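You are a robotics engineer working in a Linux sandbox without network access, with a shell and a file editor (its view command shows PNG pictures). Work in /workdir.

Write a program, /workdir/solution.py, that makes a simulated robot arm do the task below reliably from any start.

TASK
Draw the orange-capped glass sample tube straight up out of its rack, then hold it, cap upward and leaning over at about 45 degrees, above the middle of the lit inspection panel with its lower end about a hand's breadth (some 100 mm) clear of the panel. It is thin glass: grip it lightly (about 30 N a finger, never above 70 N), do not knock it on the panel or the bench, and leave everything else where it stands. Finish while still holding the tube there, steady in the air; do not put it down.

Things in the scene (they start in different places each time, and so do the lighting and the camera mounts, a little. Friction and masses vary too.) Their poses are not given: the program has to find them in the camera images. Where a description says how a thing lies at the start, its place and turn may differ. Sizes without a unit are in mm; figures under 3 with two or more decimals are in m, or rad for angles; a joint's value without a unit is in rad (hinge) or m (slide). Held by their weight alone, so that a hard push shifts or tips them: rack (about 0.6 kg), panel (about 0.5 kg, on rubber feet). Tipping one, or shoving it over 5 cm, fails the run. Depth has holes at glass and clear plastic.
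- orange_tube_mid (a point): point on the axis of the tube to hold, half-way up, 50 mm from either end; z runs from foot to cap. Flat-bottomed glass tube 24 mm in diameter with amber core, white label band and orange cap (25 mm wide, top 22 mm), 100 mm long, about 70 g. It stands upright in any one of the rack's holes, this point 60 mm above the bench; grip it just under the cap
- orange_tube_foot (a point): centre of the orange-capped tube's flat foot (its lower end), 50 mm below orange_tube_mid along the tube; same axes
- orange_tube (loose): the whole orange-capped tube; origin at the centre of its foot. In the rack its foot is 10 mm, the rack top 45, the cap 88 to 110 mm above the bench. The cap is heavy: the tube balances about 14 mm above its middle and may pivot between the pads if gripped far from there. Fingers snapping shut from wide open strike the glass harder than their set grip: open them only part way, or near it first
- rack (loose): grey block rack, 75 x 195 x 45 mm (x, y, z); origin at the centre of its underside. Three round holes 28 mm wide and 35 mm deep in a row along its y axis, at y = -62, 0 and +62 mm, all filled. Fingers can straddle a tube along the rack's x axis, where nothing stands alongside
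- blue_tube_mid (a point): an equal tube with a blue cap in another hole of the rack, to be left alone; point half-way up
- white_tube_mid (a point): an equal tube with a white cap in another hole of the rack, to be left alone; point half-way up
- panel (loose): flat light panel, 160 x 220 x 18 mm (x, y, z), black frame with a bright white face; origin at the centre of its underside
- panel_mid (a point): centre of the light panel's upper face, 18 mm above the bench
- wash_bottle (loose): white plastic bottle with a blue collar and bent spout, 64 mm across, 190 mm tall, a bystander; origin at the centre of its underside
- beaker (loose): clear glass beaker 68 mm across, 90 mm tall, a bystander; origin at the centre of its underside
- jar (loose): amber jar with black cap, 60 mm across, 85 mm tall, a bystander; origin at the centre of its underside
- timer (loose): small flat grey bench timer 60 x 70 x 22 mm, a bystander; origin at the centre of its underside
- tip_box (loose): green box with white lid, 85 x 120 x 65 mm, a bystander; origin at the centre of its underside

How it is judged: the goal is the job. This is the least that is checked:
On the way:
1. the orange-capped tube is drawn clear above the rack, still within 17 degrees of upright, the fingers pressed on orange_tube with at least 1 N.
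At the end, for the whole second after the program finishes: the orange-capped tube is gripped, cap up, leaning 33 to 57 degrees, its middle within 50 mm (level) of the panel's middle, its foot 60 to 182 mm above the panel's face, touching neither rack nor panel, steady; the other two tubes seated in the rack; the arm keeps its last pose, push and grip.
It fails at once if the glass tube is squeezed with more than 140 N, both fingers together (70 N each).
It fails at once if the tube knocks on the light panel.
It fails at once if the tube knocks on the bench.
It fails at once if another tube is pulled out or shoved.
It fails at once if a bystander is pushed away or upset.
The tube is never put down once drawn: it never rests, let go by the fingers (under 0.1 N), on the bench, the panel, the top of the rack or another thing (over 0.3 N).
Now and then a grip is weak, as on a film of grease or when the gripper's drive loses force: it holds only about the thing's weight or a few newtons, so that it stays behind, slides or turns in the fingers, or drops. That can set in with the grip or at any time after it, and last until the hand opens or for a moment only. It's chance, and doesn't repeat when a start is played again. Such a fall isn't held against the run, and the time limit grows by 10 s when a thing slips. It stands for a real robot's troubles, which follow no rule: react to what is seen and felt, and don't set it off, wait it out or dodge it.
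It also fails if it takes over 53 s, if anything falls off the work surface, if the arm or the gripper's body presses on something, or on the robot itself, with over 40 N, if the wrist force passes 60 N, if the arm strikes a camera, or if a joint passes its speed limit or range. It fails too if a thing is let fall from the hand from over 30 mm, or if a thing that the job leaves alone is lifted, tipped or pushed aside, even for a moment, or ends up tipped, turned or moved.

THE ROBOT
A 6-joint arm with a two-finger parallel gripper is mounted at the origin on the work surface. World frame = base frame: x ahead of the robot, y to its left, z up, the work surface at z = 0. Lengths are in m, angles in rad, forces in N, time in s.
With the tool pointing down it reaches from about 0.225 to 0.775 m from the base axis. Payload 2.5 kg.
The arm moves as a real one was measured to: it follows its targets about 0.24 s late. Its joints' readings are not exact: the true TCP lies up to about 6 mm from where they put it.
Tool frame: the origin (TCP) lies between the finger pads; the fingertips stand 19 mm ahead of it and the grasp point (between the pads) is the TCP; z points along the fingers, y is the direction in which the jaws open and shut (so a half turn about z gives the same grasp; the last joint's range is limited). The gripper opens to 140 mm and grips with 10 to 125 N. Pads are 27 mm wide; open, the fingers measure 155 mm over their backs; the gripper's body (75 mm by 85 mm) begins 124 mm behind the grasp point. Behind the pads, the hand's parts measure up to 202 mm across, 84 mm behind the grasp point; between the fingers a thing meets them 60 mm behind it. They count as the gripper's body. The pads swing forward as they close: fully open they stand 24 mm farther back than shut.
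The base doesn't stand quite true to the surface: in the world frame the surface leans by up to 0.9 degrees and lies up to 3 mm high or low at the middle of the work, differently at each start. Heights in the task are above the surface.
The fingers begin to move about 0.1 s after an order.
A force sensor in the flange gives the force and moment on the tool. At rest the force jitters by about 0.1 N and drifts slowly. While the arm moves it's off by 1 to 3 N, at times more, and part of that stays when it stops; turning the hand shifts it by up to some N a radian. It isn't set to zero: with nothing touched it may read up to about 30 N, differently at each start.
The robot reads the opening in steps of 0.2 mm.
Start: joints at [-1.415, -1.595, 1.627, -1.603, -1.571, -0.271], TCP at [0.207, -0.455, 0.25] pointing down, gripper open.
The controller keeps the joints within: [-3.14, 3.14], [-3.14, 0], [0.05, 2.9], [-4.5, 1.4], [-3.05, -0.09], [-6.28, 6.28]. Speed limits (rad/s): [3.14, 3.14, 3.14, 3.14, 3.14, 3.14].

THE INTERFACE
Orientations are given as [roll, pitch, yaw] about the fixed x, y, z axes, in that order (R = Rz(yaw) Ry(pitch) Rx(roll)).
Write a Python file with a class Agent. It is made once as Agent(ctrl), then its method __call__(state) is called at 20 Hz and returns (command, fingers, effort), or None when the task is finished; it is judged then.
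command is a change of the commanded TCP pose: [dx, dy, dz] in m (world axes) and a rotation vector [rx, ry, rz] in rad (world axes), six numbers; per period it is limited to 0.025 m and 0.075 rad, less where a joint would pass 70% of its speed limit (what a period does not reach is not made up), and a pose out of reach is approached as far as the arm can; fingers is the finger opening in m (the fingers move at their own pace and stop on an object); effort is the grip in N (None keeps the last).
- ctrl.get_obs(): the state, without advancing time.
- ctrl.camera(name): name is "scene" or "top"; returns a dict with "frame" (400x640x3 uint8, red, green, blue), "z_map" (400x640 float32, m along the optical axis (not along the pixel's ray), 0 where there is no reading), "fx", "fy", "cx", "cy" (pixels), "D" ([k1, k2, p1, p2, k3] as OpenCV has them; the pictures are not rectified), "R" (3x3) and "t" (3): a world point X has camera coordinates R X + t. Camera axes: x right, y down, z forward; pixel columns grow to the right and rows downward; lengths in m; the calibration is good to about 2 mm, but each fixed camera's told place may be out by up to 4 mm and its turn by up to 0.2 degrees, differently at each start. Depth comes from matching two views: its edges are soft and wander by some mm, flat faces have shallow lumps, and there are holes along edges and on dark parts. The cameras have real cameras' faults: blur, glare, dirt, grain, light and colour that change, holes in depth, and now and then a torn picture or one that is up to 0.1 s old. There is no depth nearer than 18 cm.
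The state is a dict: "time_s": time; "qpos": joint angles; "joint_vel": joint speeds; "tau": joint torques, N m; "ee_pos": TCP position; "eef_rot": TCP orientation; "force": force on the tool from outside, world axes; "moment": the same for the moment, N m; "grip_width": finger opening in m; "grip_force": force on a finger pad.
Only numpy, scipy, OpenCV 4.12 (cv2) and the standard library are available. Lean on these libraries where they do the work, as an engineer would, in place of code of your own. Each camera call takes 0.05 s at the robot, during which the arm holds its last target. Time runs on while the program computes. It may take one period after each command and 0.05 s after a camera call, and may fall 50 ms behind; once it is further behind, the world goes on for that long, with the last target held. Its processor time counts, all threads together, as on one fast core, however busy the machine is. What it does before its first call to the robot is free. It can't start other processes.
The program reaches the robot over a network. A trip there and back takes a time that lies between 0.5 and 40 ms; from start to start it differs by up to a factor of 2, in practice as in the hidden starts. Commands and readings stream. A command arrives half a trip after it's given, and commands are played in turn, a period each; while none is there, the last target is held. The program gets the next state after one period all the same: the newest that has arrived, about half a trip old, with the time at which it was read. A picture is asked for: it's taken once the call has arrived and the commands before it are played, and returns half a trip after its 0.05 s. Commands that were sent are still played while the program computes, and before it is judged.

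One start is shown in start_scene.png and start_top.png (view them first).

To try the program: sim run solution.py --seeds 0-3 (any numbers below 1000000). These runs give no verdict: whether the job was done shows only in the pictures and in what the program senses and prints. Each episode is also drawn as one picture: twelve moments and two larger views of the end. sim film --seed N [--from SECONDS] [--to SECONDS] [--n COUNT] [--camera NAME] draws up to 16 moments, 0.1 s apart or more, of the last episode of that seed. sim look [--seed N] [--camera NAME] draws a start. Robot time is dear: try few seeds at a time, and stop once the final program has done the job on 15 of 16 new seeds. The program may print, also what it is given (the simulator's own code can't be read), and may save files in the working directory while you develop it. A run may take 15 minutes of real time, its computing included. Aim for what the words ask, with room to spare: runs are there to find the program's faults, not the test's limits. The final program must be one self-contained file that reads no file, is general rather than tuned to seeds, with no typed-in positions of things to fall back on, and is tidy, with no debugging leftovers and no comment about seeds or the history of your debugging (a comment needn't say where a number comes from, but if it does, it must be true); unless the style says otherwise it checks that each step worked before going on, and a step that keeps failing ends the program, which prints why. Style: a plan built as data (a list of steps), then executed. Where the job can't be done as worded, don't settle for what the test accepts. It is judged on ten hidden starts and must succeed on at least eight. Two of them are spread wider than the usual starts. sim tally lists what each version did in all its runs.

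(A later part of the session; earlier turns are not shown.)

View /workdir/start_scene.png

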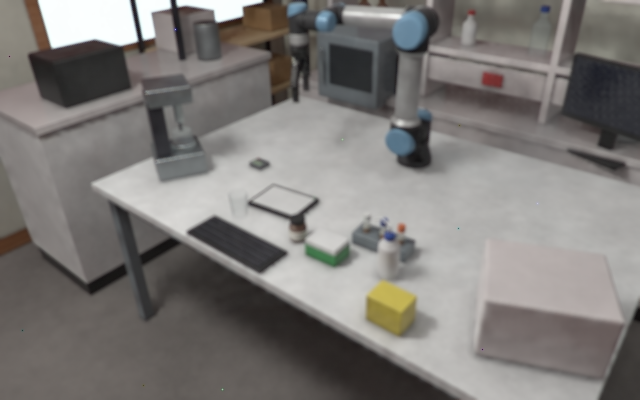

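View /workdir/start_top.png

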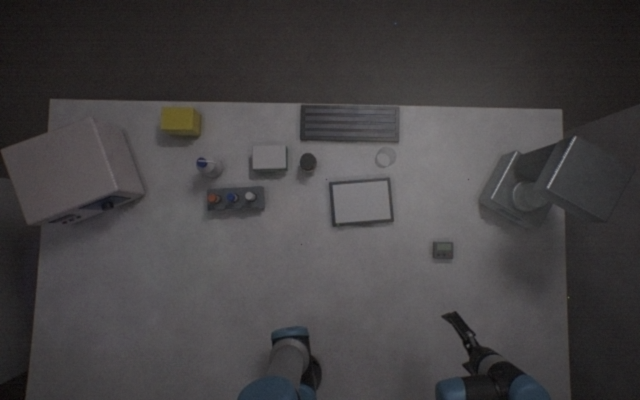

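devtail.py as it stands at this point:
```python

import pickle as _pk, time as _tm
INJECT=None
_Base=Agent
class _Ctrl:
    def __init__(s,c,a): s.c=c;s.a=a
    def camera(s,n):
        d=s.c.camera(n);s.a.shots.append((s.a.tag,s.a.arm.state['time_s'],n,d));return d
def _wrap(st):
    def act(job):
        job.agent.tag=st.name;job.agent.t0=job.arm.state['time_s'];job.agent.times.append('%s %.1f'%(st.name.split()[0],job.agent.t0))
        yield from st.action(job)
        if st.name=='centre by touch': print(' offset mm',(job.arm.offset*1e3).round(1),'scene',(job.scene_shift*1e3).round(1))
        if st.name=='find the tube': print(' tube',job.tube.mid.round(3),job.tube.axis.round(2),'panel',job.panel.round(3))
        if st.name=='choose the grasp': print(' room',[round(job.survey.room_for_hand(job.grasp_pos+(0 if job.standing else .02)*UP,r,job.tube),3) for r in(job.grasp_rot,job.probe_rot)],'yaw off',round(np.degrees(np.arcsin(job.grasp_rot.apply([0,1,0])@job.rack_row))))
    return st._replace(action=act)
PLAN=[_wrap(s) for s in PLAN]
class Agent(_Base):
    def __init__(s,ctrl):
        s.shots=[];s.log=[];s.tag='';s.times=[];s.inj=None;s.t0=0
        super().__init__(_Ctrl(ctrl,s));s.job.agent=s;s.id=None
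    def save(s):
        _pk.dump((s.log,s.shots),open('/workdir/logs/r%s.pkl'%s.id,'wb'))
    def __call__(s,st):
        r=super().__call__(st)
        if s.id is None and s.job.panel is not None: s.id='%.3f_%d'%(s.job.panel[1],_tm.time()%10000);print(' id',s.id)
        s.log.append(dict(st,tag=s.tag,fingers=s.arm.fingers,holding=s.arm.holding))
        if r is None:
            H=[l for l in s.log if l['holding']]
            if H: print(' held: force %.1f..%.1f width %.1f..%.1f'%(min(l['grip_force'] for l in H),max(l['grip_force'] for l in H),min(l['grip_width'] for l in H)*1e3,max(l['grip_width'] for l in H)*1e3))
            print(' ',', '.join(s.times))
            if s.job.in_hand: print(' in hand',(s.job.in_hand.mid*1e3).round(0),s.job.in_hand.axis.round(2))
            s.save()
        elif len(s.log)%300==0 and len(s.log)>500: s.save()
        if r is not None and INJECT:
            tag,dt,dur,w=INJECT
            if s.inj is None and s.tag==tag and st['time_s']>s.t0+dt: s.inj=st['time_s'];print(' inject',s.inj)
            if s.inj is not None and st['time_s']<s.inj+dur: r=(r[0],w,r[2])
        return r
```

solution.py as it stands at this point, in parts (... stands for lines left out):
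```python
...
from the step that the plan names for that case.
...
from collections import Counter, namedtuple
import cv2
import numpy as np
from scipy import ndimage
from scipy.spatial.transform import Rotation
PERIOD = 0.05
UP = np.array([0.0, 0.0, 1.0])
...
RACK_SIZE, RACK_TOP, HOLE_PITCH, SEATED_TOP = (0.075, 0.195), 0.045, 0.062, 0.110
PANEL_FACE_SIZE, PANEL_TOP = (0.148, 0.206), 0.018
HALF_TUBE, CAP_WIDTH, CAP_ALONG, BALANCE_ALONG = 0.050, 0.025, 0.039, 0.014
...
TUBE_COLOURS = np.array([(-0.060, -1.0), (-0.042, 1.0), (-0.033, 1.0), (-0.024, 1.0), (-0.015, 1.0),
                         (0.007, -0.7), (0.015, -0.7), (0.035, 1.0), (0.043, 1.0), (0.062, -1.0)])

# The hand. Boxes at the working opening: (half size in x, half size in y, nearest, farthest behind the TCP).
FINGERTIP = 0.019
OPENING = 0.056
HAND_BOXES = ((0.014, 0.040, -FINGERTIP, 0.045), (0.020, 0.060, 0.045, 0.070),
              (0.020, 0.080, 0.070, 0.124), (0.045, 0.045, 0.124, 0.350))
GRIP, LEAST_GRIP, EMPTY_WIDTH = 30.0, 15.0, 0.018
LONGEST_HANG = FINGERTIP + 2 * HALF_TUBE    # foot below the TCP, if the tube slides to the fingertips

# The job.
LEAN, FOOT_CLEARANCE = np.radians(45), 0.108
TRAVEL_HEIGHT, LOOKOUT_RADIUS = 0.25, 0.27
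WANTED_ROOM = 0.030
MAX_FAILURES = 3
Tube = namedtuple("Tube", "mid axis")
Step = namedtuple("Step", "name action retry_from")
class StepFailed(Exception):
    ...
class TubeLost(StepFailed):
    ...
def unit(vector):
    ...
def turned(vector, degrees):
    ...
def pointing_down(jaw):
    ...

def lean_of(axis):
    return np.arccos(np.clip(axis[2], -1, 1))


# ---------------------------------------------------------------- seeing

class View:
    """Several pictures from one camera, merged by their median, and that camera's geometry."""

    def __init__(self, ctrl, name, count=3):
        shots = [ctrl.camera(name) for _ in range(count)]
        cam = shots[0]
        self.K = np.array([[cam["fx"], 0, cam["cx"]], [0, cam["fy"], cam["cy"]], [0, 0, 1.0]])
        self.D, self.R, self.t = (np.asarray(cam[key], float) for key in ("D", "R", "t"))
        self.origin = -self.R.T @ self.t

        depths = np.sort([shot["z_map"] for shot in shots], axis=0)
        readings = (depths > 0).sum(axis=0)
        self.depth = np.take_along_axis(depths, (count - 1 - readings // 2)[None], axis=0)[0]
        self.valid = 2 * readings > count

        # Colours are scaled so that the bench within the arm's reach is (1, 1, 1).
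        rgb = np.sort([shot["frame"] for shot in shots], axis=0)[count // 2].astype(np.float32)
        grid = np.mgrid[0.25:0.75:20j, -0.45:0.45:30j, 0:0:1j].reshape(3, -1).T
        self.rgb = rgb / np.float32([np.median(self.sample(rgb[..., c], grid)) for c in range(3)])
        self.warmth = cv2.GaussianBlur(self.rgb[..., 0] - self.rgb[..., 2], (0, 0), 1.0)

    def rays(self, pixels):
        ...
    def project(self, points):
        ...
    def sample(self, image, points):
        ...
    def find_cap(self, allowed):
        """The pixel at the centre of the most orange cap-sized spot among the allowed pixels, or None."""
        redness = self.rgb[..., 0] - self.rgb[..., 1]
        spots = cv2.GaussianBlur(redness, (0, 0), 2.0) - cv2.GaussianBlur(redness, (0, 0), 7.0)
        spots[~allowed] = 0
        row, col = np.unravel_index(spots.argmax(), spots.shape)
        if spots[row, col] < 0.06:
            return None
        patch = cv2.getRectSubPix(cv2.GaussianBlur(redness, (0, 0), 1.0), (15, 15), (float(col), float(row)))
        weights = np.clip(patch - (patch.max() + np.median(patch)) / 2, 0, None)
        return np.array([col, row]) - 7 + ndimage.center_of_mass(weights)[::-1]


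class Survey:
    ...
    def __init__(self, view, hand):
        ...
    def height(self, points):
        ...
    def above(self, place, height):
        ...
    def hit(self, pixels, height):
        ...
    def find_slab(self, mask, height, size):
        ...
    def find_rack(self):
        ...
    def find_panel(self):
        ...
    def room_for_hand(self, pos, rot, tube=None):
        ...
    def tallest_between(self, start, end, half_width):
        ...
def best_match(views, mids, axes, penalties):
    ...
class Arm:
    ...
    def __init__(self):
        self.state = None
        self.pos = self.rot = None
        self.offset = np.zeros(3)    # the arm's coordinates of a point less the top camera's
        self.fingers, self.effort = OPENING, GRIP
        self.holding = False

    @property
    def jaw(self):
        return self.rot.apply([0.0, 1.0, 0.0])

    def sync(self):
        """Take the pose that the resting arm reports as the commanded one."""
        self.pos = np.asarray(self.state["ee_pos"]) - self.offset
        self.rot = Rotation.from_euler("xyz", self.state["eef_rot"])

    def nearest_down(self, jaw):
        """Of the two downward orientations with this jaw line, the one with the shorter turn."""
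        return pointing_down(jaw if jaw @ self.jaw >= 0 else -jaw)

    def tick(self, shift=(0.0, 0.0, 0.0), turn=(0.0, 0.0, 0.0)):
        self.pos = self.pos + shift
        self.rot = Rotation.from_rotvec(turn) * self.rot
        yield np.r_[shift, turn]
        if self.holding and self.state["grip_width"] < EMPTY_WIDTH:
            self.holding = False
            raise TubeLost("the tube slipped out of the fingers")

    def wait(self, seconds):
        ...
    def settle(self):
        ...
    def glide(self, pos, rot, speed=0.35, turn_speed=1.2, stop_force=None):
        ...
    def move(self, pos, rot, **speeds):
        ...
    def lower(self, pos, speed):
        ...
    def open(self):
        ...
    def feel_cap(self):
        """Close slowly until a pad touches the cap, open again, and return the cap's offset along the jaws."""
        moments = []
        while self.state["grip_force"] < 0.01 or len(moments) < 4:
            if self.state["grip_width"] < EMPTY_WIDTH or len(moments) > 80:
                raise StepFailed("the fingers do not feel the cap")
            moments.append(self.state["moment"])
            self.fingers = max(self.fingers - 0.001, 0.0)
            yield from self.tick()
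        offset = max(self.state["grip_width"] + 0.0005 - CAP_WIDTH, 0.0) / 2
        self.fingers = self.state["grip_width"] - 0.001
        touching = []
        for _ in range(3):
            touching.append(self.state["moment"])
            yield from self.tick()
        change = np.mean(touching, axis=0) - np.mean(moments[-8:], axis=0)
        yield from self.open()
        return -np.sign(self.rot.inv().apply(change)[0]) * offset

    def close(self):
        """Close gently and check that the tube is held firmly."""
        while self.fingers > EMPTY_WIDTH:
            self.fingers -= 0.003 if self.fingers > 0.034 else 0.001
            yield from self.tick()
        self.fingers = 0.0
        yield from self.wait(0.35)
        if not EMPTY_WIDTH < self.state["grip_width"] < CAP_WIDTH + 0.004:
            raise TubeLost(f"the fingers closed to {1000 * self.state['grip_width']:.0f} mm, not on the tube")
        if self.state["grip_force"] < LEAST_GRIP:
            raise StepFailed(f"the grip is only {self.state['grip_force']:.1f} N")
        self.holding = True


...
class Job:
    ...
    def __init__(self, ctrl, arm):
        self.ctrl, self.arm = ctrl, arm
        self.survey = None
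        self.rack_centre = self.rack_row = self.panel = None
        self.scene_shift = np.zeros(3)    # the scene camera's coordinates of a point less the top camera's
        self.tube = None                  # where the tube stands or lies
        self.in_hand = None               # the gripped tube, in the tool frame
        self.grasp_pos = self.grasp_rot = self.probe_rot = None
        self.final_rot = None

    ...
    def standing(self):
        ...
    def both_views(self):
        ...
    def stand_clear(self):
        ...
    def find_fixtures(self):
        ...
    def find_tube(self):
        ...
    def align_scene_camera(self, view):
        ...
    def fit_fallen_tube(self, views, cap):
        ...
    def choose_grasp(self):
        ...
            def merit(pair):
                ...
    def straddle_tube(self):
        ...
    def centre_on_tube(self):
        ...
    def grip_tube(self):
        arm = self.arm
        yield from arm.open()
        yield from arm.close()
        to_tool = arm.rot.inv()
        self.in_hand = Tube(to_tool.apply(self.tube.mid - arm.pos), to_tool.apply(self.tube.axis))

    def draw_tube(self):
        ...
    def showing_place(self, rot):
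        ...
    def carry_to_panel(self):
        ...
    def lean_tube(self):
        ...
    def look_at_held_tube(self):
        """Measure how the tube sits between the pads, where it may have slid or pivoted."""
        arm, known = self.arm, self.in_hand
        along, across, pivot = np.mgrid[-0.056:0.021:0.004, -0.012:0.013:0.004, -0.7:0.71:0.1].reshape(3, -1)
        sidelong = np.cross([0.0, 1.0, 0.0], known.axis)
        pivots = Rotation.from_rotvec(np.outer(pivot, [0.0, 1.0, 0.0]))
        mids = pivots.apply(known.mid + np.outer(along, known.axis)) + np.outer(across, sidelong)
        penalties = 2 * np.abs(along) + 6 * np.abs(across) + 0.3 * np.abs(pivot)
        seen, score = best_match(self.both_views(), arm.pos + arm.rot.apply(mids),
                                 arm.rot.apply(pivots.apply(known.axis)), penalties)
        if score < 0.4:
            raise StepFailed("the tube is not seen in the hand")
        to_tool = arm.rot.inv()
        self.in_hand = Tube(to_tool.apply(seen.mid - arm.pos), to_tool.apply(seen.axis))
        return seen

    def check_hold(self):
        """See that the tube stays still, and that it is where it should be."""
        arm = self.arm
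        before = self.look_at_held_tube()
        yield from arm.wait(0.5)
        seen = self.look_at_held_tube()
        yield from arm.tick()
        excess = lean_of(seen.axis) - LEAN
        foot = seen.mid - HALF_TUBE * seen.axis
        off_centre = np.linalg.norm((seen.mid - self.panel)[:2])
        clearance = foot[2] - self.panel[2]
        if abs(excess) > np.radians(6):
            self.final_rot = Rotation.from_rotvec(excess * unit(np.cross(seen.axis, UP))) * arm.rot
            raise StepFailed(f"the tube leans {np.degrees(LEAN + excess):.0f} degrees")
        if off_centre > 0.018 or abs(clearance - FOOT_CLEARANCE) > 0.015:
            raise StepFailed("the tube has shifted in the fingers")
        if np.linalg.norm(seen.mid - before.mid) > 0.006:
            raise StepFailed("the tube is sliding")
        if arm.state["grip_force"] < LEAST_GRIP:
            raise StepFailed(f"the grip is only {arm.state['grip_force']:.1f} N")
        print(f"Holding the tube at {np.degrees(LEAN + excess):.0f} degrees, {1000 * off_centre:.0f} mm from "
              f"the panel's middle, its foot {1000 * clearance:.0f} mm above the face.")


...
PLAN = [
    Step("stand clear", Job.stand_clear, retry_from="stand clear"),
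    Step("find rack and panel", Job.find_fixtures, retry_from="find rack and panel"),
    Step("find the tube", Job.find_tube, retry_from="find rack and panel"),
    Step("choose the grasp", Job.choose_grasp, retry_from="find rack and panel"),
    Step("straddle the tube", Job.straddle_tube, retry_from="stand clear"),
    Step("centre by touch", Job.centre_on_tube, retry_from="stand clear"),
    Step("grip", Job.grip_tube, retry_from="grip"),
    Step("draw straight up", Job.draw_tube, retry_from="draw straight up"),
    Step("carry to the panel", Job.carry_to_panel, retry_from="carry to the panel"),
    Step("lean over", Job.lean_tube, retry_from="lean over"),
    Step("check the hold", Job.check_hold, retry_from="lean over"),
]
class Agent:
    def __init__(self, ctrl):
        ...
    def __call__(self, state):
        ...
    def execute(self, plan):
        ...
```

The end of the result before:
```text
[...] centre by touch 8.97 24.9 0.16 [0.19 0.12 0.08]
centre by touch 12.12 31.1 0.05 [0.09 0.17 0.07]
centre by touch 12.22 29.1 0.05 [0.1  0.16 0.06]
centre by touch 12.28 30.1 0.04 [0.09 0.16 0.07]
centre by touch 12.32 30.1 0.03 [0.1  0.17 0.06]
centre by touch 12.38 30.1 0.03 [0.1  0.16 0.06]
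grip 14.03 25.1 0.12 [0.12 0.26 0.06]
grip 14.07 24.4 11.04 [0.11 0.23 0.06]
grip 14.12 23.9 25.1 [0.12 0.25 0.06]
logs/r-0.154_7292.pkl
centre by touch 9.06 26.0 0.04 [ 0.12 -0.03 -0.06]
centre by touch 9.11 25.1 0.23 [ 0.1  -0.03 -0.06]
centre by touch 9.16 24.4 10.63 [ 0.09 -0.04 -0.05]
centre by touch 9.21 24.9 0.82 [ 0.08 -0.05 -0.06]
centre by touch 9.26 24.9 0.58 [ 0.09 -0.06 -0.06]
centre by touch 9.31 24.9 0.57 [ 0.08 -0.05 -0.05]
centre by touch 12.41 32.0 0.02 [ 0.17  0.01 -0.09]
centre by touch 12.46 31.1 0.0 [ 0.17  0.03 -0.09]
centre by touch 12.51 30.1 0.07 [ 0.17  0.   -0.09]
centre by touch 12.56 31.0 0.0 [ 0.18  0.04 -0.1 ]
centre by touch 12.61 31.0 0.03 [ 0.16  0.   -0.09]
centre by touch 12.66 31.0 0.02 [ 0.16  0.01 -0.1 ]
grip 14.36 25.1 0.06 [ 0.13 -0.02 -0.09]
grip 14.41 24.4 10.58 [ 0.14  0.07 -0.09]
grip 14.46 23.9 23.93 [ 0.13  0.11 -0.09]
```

```bash
cd /workdir; rm logs/r0.180* logs/e*; cat > t6.py <<'E'
import pickle,glob,sys,numpy as np
from solution import *
class C:
    def __init__(s,L): s.L=iter(L)
    def camera(s,n): return next(s.L)
rows=[]
for f in sorted(glob.glob('logs/r*')):
    log,sh=pickle.load(open(f,'rb'));st=log[-1];R=Rotation.from_euler('xyz',st['eef_rot']);r=[]
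    for n in('top','scene'):
        v=View(C([s[3] for s in sh if s[2]==n][-3:]),n)
        u,w=v.project(st['ee_pos']).round().astype(int)
        for im in(np.clip(v.rgb[...,::-1]*170,0,255).astype('u1'),cv2.applyColorMap(np.clip((v.warmth+.1)/.6*255,0,255).astype('u1'),cv2.COLORMAP_TURBO)):
            im=cv2.resize(im[w-25:w+25,u-25:u+25],None,fx=8,fy=8,interpolation=cv2.INTER_CUBIC)
            for a,wt in TUBE_COLOURS:
                p=(v.project(st['ee_pos']+R.apply([0,0,.017-a]))-[u-25,w-25]+.5)*8
                cv2.circle(im,tuple(p.astype(int)),3,(0,0,255) if wt>0 else(255,255,255),-1)
            r.append(im)
    rows.append(np.hstack(r))
cv2.imwrite('a.png',np.vstack(rows))
E
python3 t6.py
```

View /workdir/a.png

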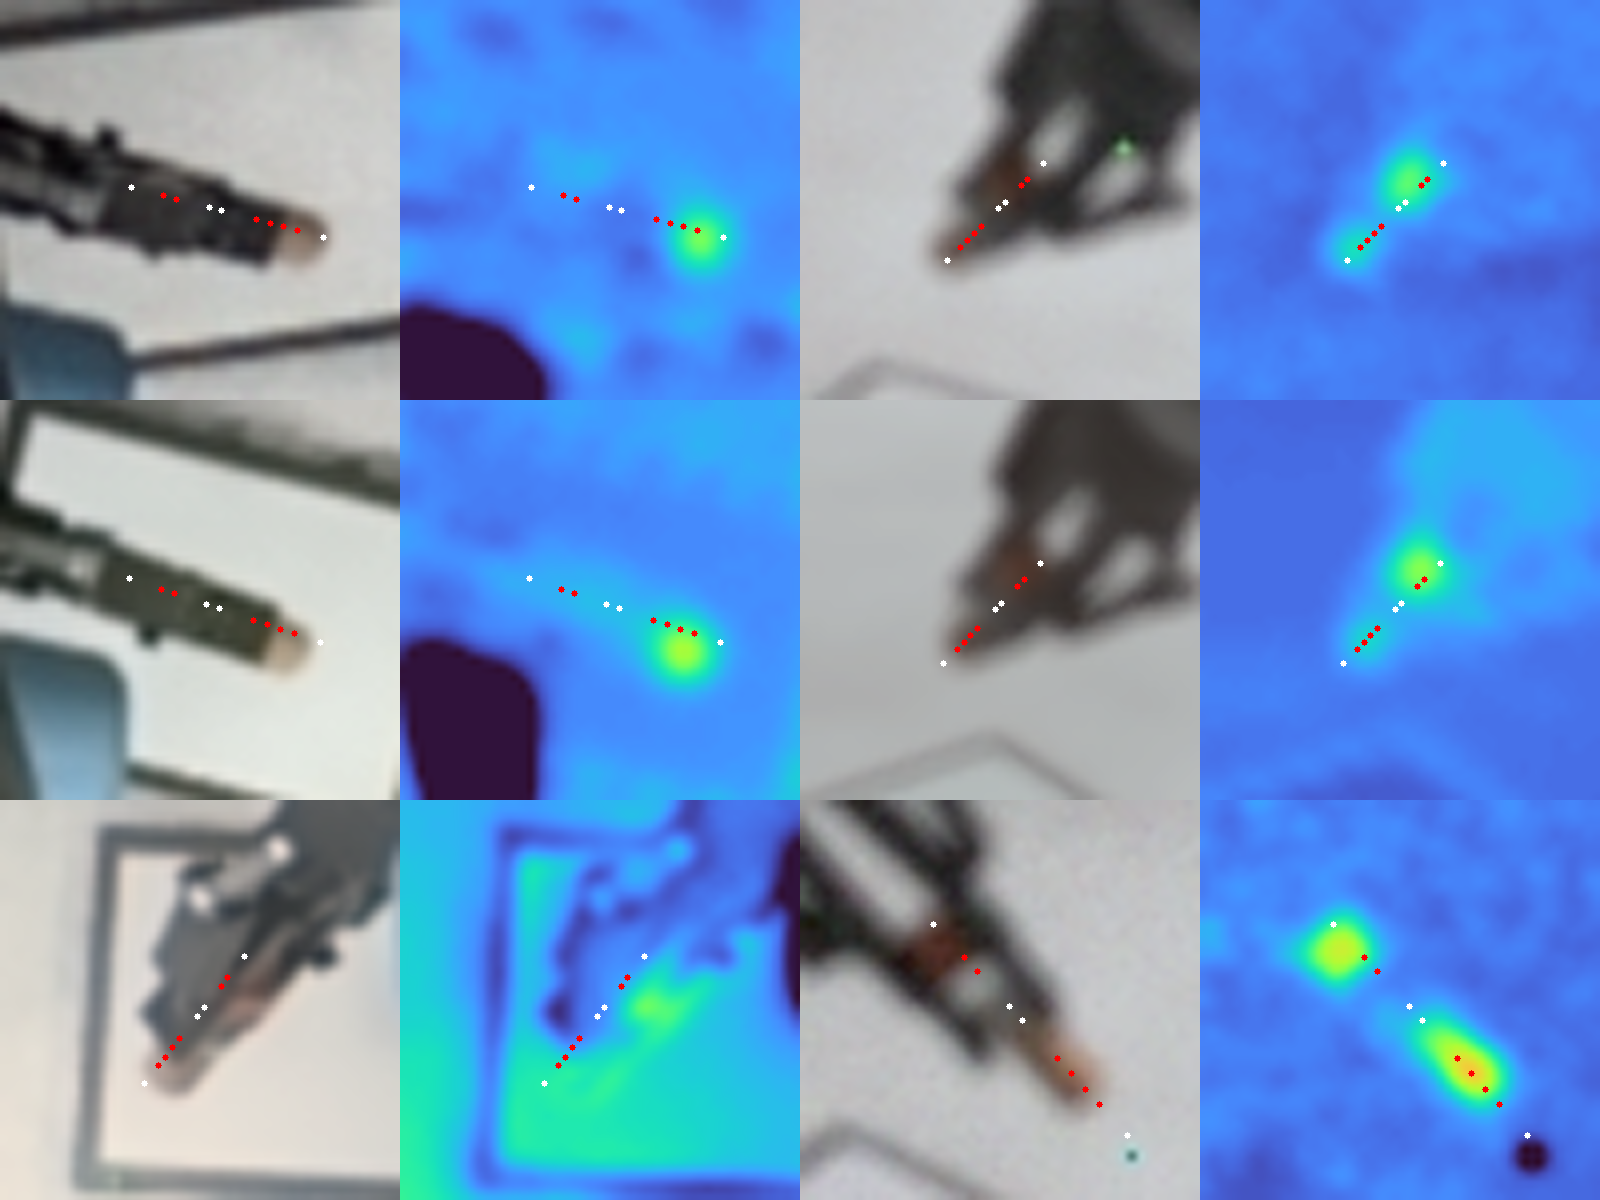

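```bash
cd /workdir; cat > ed.py <<'E'
s=open('solution.py').read()
def rep(a,b):
    global s
    assert s.count(a)==1,a
    s=s.replace(a,b)
def done(): open('solution.py','w').write(s)
E
python3 - <<'E'
from ed import *
rep("""        self.warmth = cv2.GaussianBlur(self.rgb[..., 0] - self.rgb[..., 2], (0, 0), 1.0)
""","""        self.warmth = spots(self.rgb[..., 0] - self.rgb[..., 2], 1.0)
""")
rep("""        spots = cv2.GaussianBlur(redness, (0, 0), 2.0) - cv2.GaussianBlur(redness, (0, 0), 7.0)
        spots[~allowed] = 0
        row, col = np.unravel_index(spots.argmax(), spots.shape)
        if spots[row, col] < 0.06:""","""        scores = spots(redness, 2.0) * allowed
        row, col = np.unravel_index(scores.argmax(), scores.shape)
        if scores[row, col] < 0.06:""")
rep("""class View:
""",'''def spots(image, sigma):
    """The image smoothed over sigma pixels, less its local background."""
    return cv2.GaussianBlur(image, (0, 0), sigma) - cv2.GaussianBlur(image, (0, 0), 7.0)


class View:
''')
rep("GRIP, LEAST_GRIP, EMPTY_WIDTH = 30.0, 15.0, 0.018","GRIP, WEAK_GRIP, FIRM_GRIP = 30.0, 20.0, 45.0\nEMPTY_WIDTH = 0.018")
rep("""        self.holding = False

    @property""","""        self.holding = self.slippery = False

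    @property""")
rep("""        if self.holding and self.state["grip_width"] < EMPTY_WIDTH:
            self.holding = False
            raise TubeLost("the tube slipped out of the fingers")
""",'''        if self.holding:
            self.watch_grip()

    def watch_grip(self):
        """Notice a lost tube, and ask for more force for as long as the grip is weak or slippery."""
        if self.state["grip_width"] < EMPTY_WIDTH:
            self.holding = False
            raise TubeLost("the tube slipped out of the fingers")
        if self.slippery or self.state["grip_force"] < WEAK_GRIP:
            self.effort = FIRM_GRIP
        elif self.state["grip_force"] > GRIP + 5:
            self.effort = GRIP
''')
rep("""        self.holding = False
        self.fingers, self.effort = OPENING, GRIP
        for""","""        self.holding = self.slippery = False
        self.fingers, self.effort = OPENING, GRIP
        for""")
rep('''        moments = []
        while self.state["grip_force"] < 0.01 or len(moments) < 4:
            if self.state["grip_width"] < EMPTY_WIDTH or len(moments) > 80:
                raise StepFailed("the fingers do not feel the cap")
            moments.append(self.state["moment"])
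            self.fingers = max(self.fingers - 0.001, 0.0)
            yield from self.tick()
        offset = max(self.state["grip_width"] + 0.0005 - CAP_WIDTH, 0.0) / 2
        self.fingers = self.state["grip_width"] - 0.001
''','''        narrowest = CAP_WIDTH + 0.0005
        moments = []
        while self.state["grip_force"] < 0.01 or len(moments) < 2:
            if self.state["grip_width"] < narrowest + 0.0003:
                yield from self.open()
                return 0.0
            if len(moments) > 60:
                raise StepFailed("the fingers do not close")
            moments.append(self.state["moment"])
            self.fingers = max(self.fingers - 0.001, narrowest)
            yield from self.tick()
        offset = (self.state["grip_width"] + 0.0005 - CAP_WIDTH) / 2
''')
rep("""        if self.state["grip_force"] < LEAST_GRIP:
            raise""","""        if self.state["grip_force"] < WEAK_GRIP:
            raise""")
rep("""        self.in_hand = None               # the gripped tube, in the tool frame
""","""        self.as_gripped = None            # the tube in the tool frame, when the fingers closed
        self.in_hand = None               # the same, as last seen
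""")
rep("""        to_tool = arm.rot.inv()
        self.in_hand = Tube(to_tool.apply(self.tube.mid - arm.pos), to_tool.apply(self.tube.axis))
""","""        self.in_hand = self.as_gripped = arm.in_tool_frame(self.tube)
""")
rep("""        to_tool = arm.rot.inv()
        self.in_hand = Tube(to_tool.apply(seen.mid - arm.pos), to_tool.apply(seen.axis))
""","""        self.in_hand = arm.in_tool_frame(seen)
""")
rep("""    def nearest_down(""","""    def in_tool_frame(self, tube):
        return Tube(*self.rot.inv().apply([tube.mid - self.pos, tube.axis]))

    def nearest_down(""")
rep("self.arm, self.in_hand\n","self.arm, self.as_gripped\n")
rep("if score < 0.4:","if score < 0.25:")
rep("""        if np.linalg.norm(seen.mid - before.mid) > 0.006:
            raise StepFailed("the tube is sliding")
        if arm.state["grip_force"] < LEAST_GRIP:
            raise StepFailed(f"the grip is only {arm.state['grip_force']:.1f} N")
""","")
rep("""        if abs(excess) > np.radians(6):
""","""        if np.linalg.norm(seen.mid - before.mid) > 0.007:
            arm.slippery = True
            raise StepFailed("the tube is sliding")
        if abs(excess) > np.radians(6):
""")
rep("""mm above the face.")""","""mm above the face, "
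              f"with {arm.state['grip_force']:.0f} N a finger.")""")
done()
d=open('devtail.py').read()
d=d.replace("_pk.dump((s.log,s.shots),","_pk.dump((s.log,[(a,b,n,dict(d,z_map=d['z_map'].astype('f2'))) for a,b,n,d in s.shots[-44:]]),")
d=d.replace("INJECT=None\n","""INJECT=None
_bm=best_match
def best_match(*a):
    r=_bm(*a);print('  match %.2f'%r[1],r[0].mid.round(3),r[0].axis.round(2));return r
""")
d=d.replace("            print(' ',', '","""            prev=29
            for l in H:
                if abs(l['grip_force']-prev)>3: prev=l['grip_force'];print('  grip',l['tag'],'%.2f s %.1f N %.1f mm'%(l['time_s'],prev,l['grip_width']*1e3))
            print(' ',', '""")
open('devtail.py','w').write(d)
E
cat > mk.sh <<'E'
cat solution.py devtail.py | sed "s/^INJECT=None/INJECT=$2/" > $1
E
rm logs/*; sh mk.sh i1.py "('carry to the panel',1.3,0.4,0.034)"; sh mk.sh i2.py "('check the hold',0.7,0.5,0.034)"; sim run i1.py --seeds 7; sim run i2.py --seeds 8
```

```text
seed 7: ran (38.03 s, 0.05 s of it while the program computed)
  peaks (forces smoothed over 0.04 s; joint_speed as a share of its limit): {'wrist_N': 19.0, 'joint_speed': 0.56}
  printed:
     id 0.159_7467
     tube [ 0.492 -0.142  0.055] [0. 0. 1.] panel [0.552 0.159 0.017]
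     room [np.float64(0.033), np.float64(0.016)] yaw off 0
     offset mm [3.6 3.8 0. ] scene [-5.   1.3  5.4]
     inject 17.3833
    18.0 s: 'carry to the panel' failed: the tube slipped out of the fingers
      match 2.64 [0.544 0.151 0.031] [-0.05  0.99 -0.09]
     tube [0.544 0.151 0.031] [-0.05  0.99 -0.09] panel [0.552 0.159 0.017]
     room [np.float64(0.07), np.float64(0.103)] yaw off -16
     offset mm [3.6 3.8 0. ] scene [-5.   1.3  5.4]
      match 2.71 [0.555 0.151 0.152] [-0.2   0.68  0.71]
      match 2.69 [0.555 0.151 0.152] [-0.2   0.68  0.71]
    Holding the tube at 45 degrees, 9 mm from the panel's middle, its foot 100 mm above the face, with 29 N a finger.
     held: force 0.0..29.2 width 22.2..34.1
      grip carry to the panel 17.53 s 0.0 N 31.6 mm
      grip draw straight up 29.77 s 29.1 N 22.2 mm
      stand 0.0, find 0.0, find 0.4, choose 0.8, straddle 0.8, centre 5.9, grip 12.0, draw 13.4, carry 16.0, stand 18.0, find 21.3, find 21.6, choose 22.0, straddle 22.1, centre 26.5, grip 28.3, draw 29.8, carry 32.0, lean 33.1, check 35.5
     in hand [26.  0. 13.] [-1.   -0.    0.09]
seed 7 drawn, picture: /workdir/pics/film_15_7.png
1 run
seed 8: ran (45.24 s, 0.11 s of it while the program computed)
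  peaks (forces smoothed over 0.04 s; joint_speed as a share of its limit): {'wrist_N': 18.87, 'joint_speed': 0.4}
  printed:
     id -0.216_7588
     tube [0.496 0.223 0.062] [0. 0. 1.] panel [ 0.551 -0.216  0.02 ]
     room [np.float64(0.023), np.float64(0.013)] yaw off 0
     offset mm [-0.7  4.8  0. ] scene [ 1.1  0.5 -2.1]
      match 0.81 [ 0.548 -0.224  0.155] [0.26 0.66 0.71]
     inject 23.4917
      match 0.32 [ 0.548 -0.214  0.164] [0.26 0.66 0.71]
    24.0 s: 'check the hold' failed: the tube is sliding
    24.2 s: 'lean over' failed: the tube slipped out of the fingers
      match 2.10 [ 0.526 -0.275  0.033] [-0.36 -0.93  0.  ]
     tube [ 0.526 -0.275  0.033] [-0.36 -0.93  0.  ] panel [ 0.551 -0.216  0.02 ]
     room [np.float64(0.223), np.float64(0.211)] yaw off 31
     offset mm [-0.7  4.8  0. ] scene [ 1.1  0.5 -2.1]
      match 1.07 [ 0.552 -0.214  0.164] [-0.28 -0.72  0.63]
      match 1.12 [ 0.552 -0.214  0.164] [-0.28 -0.72  0.63]
    Holding the tube at 51 degrees, 2 mm from the panel's middle, its foot 112 mm above the face, with 29 N a finger.
     held: force 0.0..29.2 width 22.0..34.1
      grip lean over 23.99 s 0.0 N 34.1 mm
      grip draw straight up 36.99 s 29.1 N 22.2 mm
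      stand 0.0, find 0.0, find 0.4, choose 0.8, straddle 0.8, centre 7.3, grip 13.1, draw 14.5, carry 17.2, lean 20.6, check 22.7, lean 24.0, stand 24.2, find 27.5, find 27.9, choose 28.3, straddle 28.3, centre 33.1, grip 35.5, draw 37.0, carry 39.3, lean 40.5, check 42.7
     in hand [-15.   0.   7.] [0.99 0.   0.1 ]
seed 8 drawn, picture: /workdir/pics/film_16_8.png
1 run
```

View /workdir/pics/film_15_7.png

View /workdir/pics/film_16_8.png

```bash
cd /workdir; cat > t7.py <<'E'
import pickle,glob,sys,numpy as np
from solution import *
class C:
    def __init__(s,L): s.L=iter(L)
    def camera(s,n): return next(s.L)
rows=[]
for f in sorted(glob.glob(sys.argv[1])):
    log,sh=pickle.load(open(f,'rb'));r=[]
    g=[l for l in log if l['tag']=='grip'][-1]
    for tag,st in(('find the tube',g),('check the hold',log[-1])):
      for n in('top','scene'):
        v=View(C([dict(s[3],z_map=s[3]['z_map'].astype('f4')) for s in sh if s[2]==n and s[0]==tag][-3:]),n)
        u,w=v.project(st['ee_pos']).round().astype(int)
        r.append(cv2.resize(np.clip(v.rgb[...,::-1]*170,0,255).astype('u1')[w-30:w+30,u-30:u+30],None,fx=7,fy=7,interpolation=cv2.INTER_CUBIC))
    rows.append(np.hstack(r))
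    for l in [l for l in log if l['tag']=='centre by touch' and l['time_s']>20][::2]: print(round(l['time_s'],2),(l['ee_pos'][2]*1e3).round(1),l['force'][2].round(1),end=' | ')
    print()
cv2.imwrite('a.png',np.vstack(rows))
E
python3 t7.py 'logs/r*'
```

View /workdir/a.png

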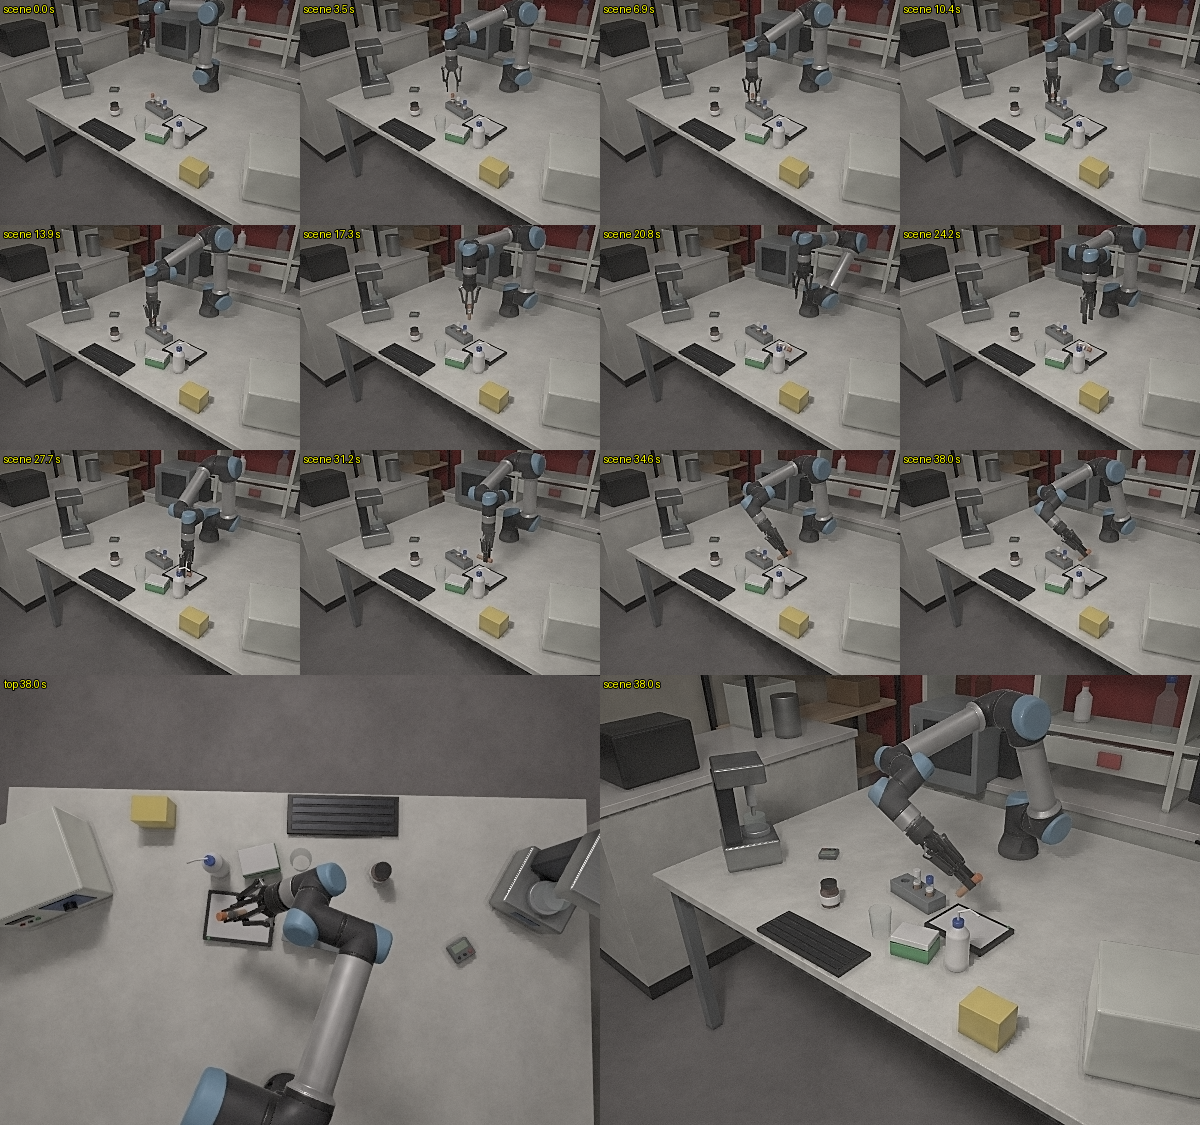

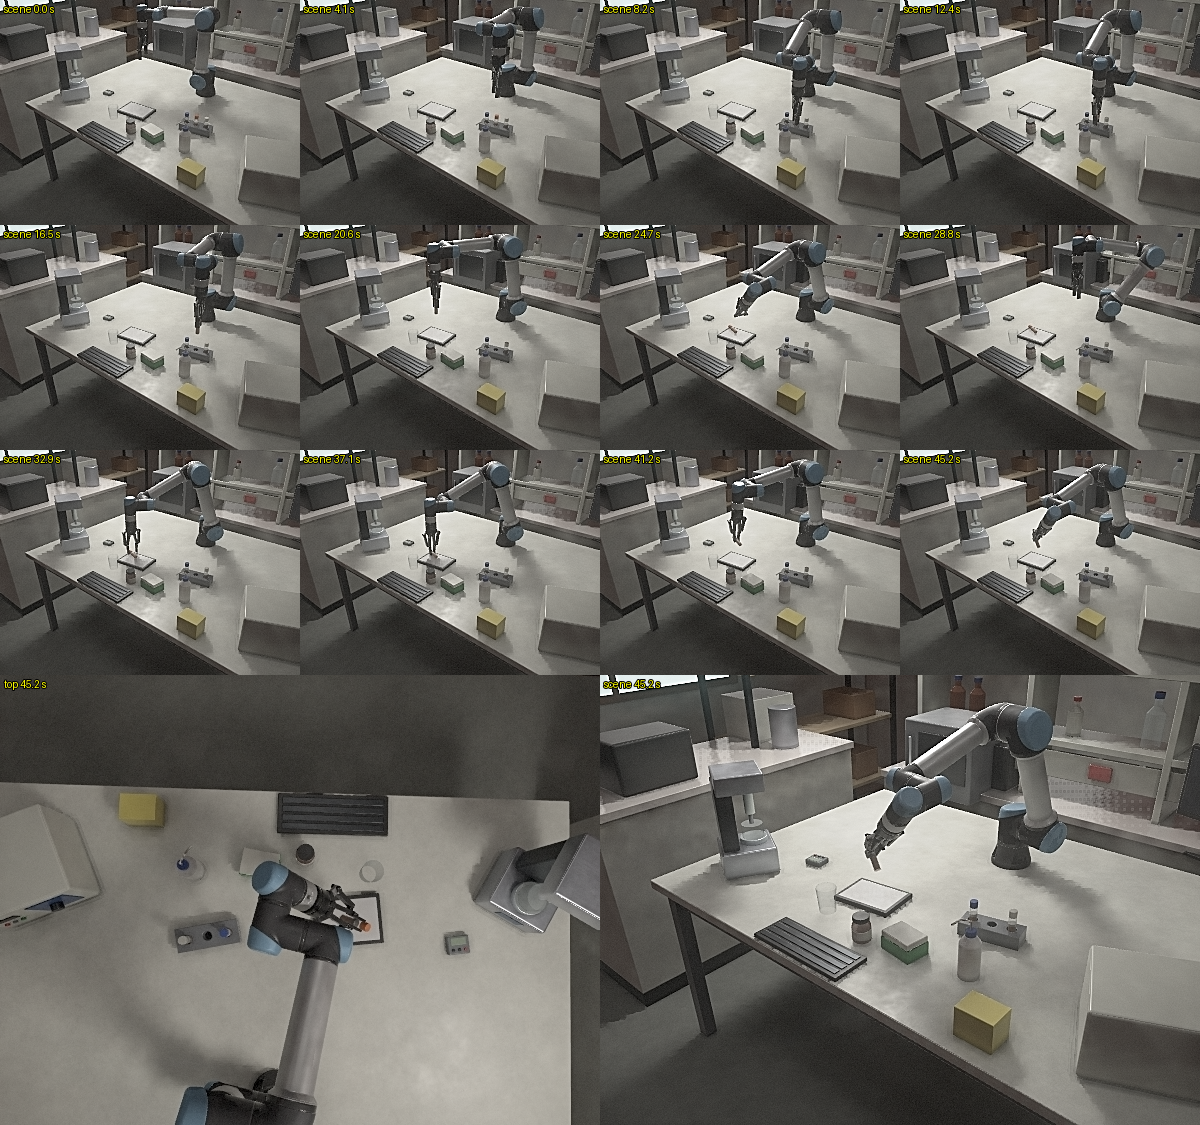

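```text
33.14 51.3 4.8 | 33.24 51.2 4.7 | 33.34 51.2 4.7 | 33.44 51.1 4.5 | 33.54 50.9 4.2 | 33.64 50.6 4.6 | 33.74 50.2 4.5 | 33.84 49.6 4.8 | 33.94 48.9 5.1 | 34.04 48.2 4.6 | 34.14 47.3 4.5 | 34.24 46.3 5.0 | 34.34 45.3 5.4 | 34.44 44.2 5.4 | 34.54 43.1 5.1 | 34.64 41.9 4.0 | 34.74 40.8 4.4 | 34.84 39.6 5.0 | 34.94 38.6 13.6 | 35.04 38.5 22.1 | 35.14 39.3 4.2 | 35.24 40.7 4.4 | 35.34 41.6 4.4 | 35.44 42.0 4.6 | 
26.52 48.3 0.8 | 26.62 48.1 1.0 | 26.73 48.0 0.8 | 26.82 47.9 0.2 | 26.93 47.7 0.6 | 27.02 47.4 0.8 | 27.12 47.0 1.3 | 27.23 46.4 0.7 | 27.32 45.8 1.0 | 27.43 45.0 0.2 | 27.52 44.1 0.1 | 27.62 43.2 1.0 | 27.73 42.1 0.6 | 27.82 41.7 18.3 | 27.93 42.0 5.3 | 28.02 43.2 0.5 | 28.12 44.3 0.7 | 28.23 45.0 0.5 |
```

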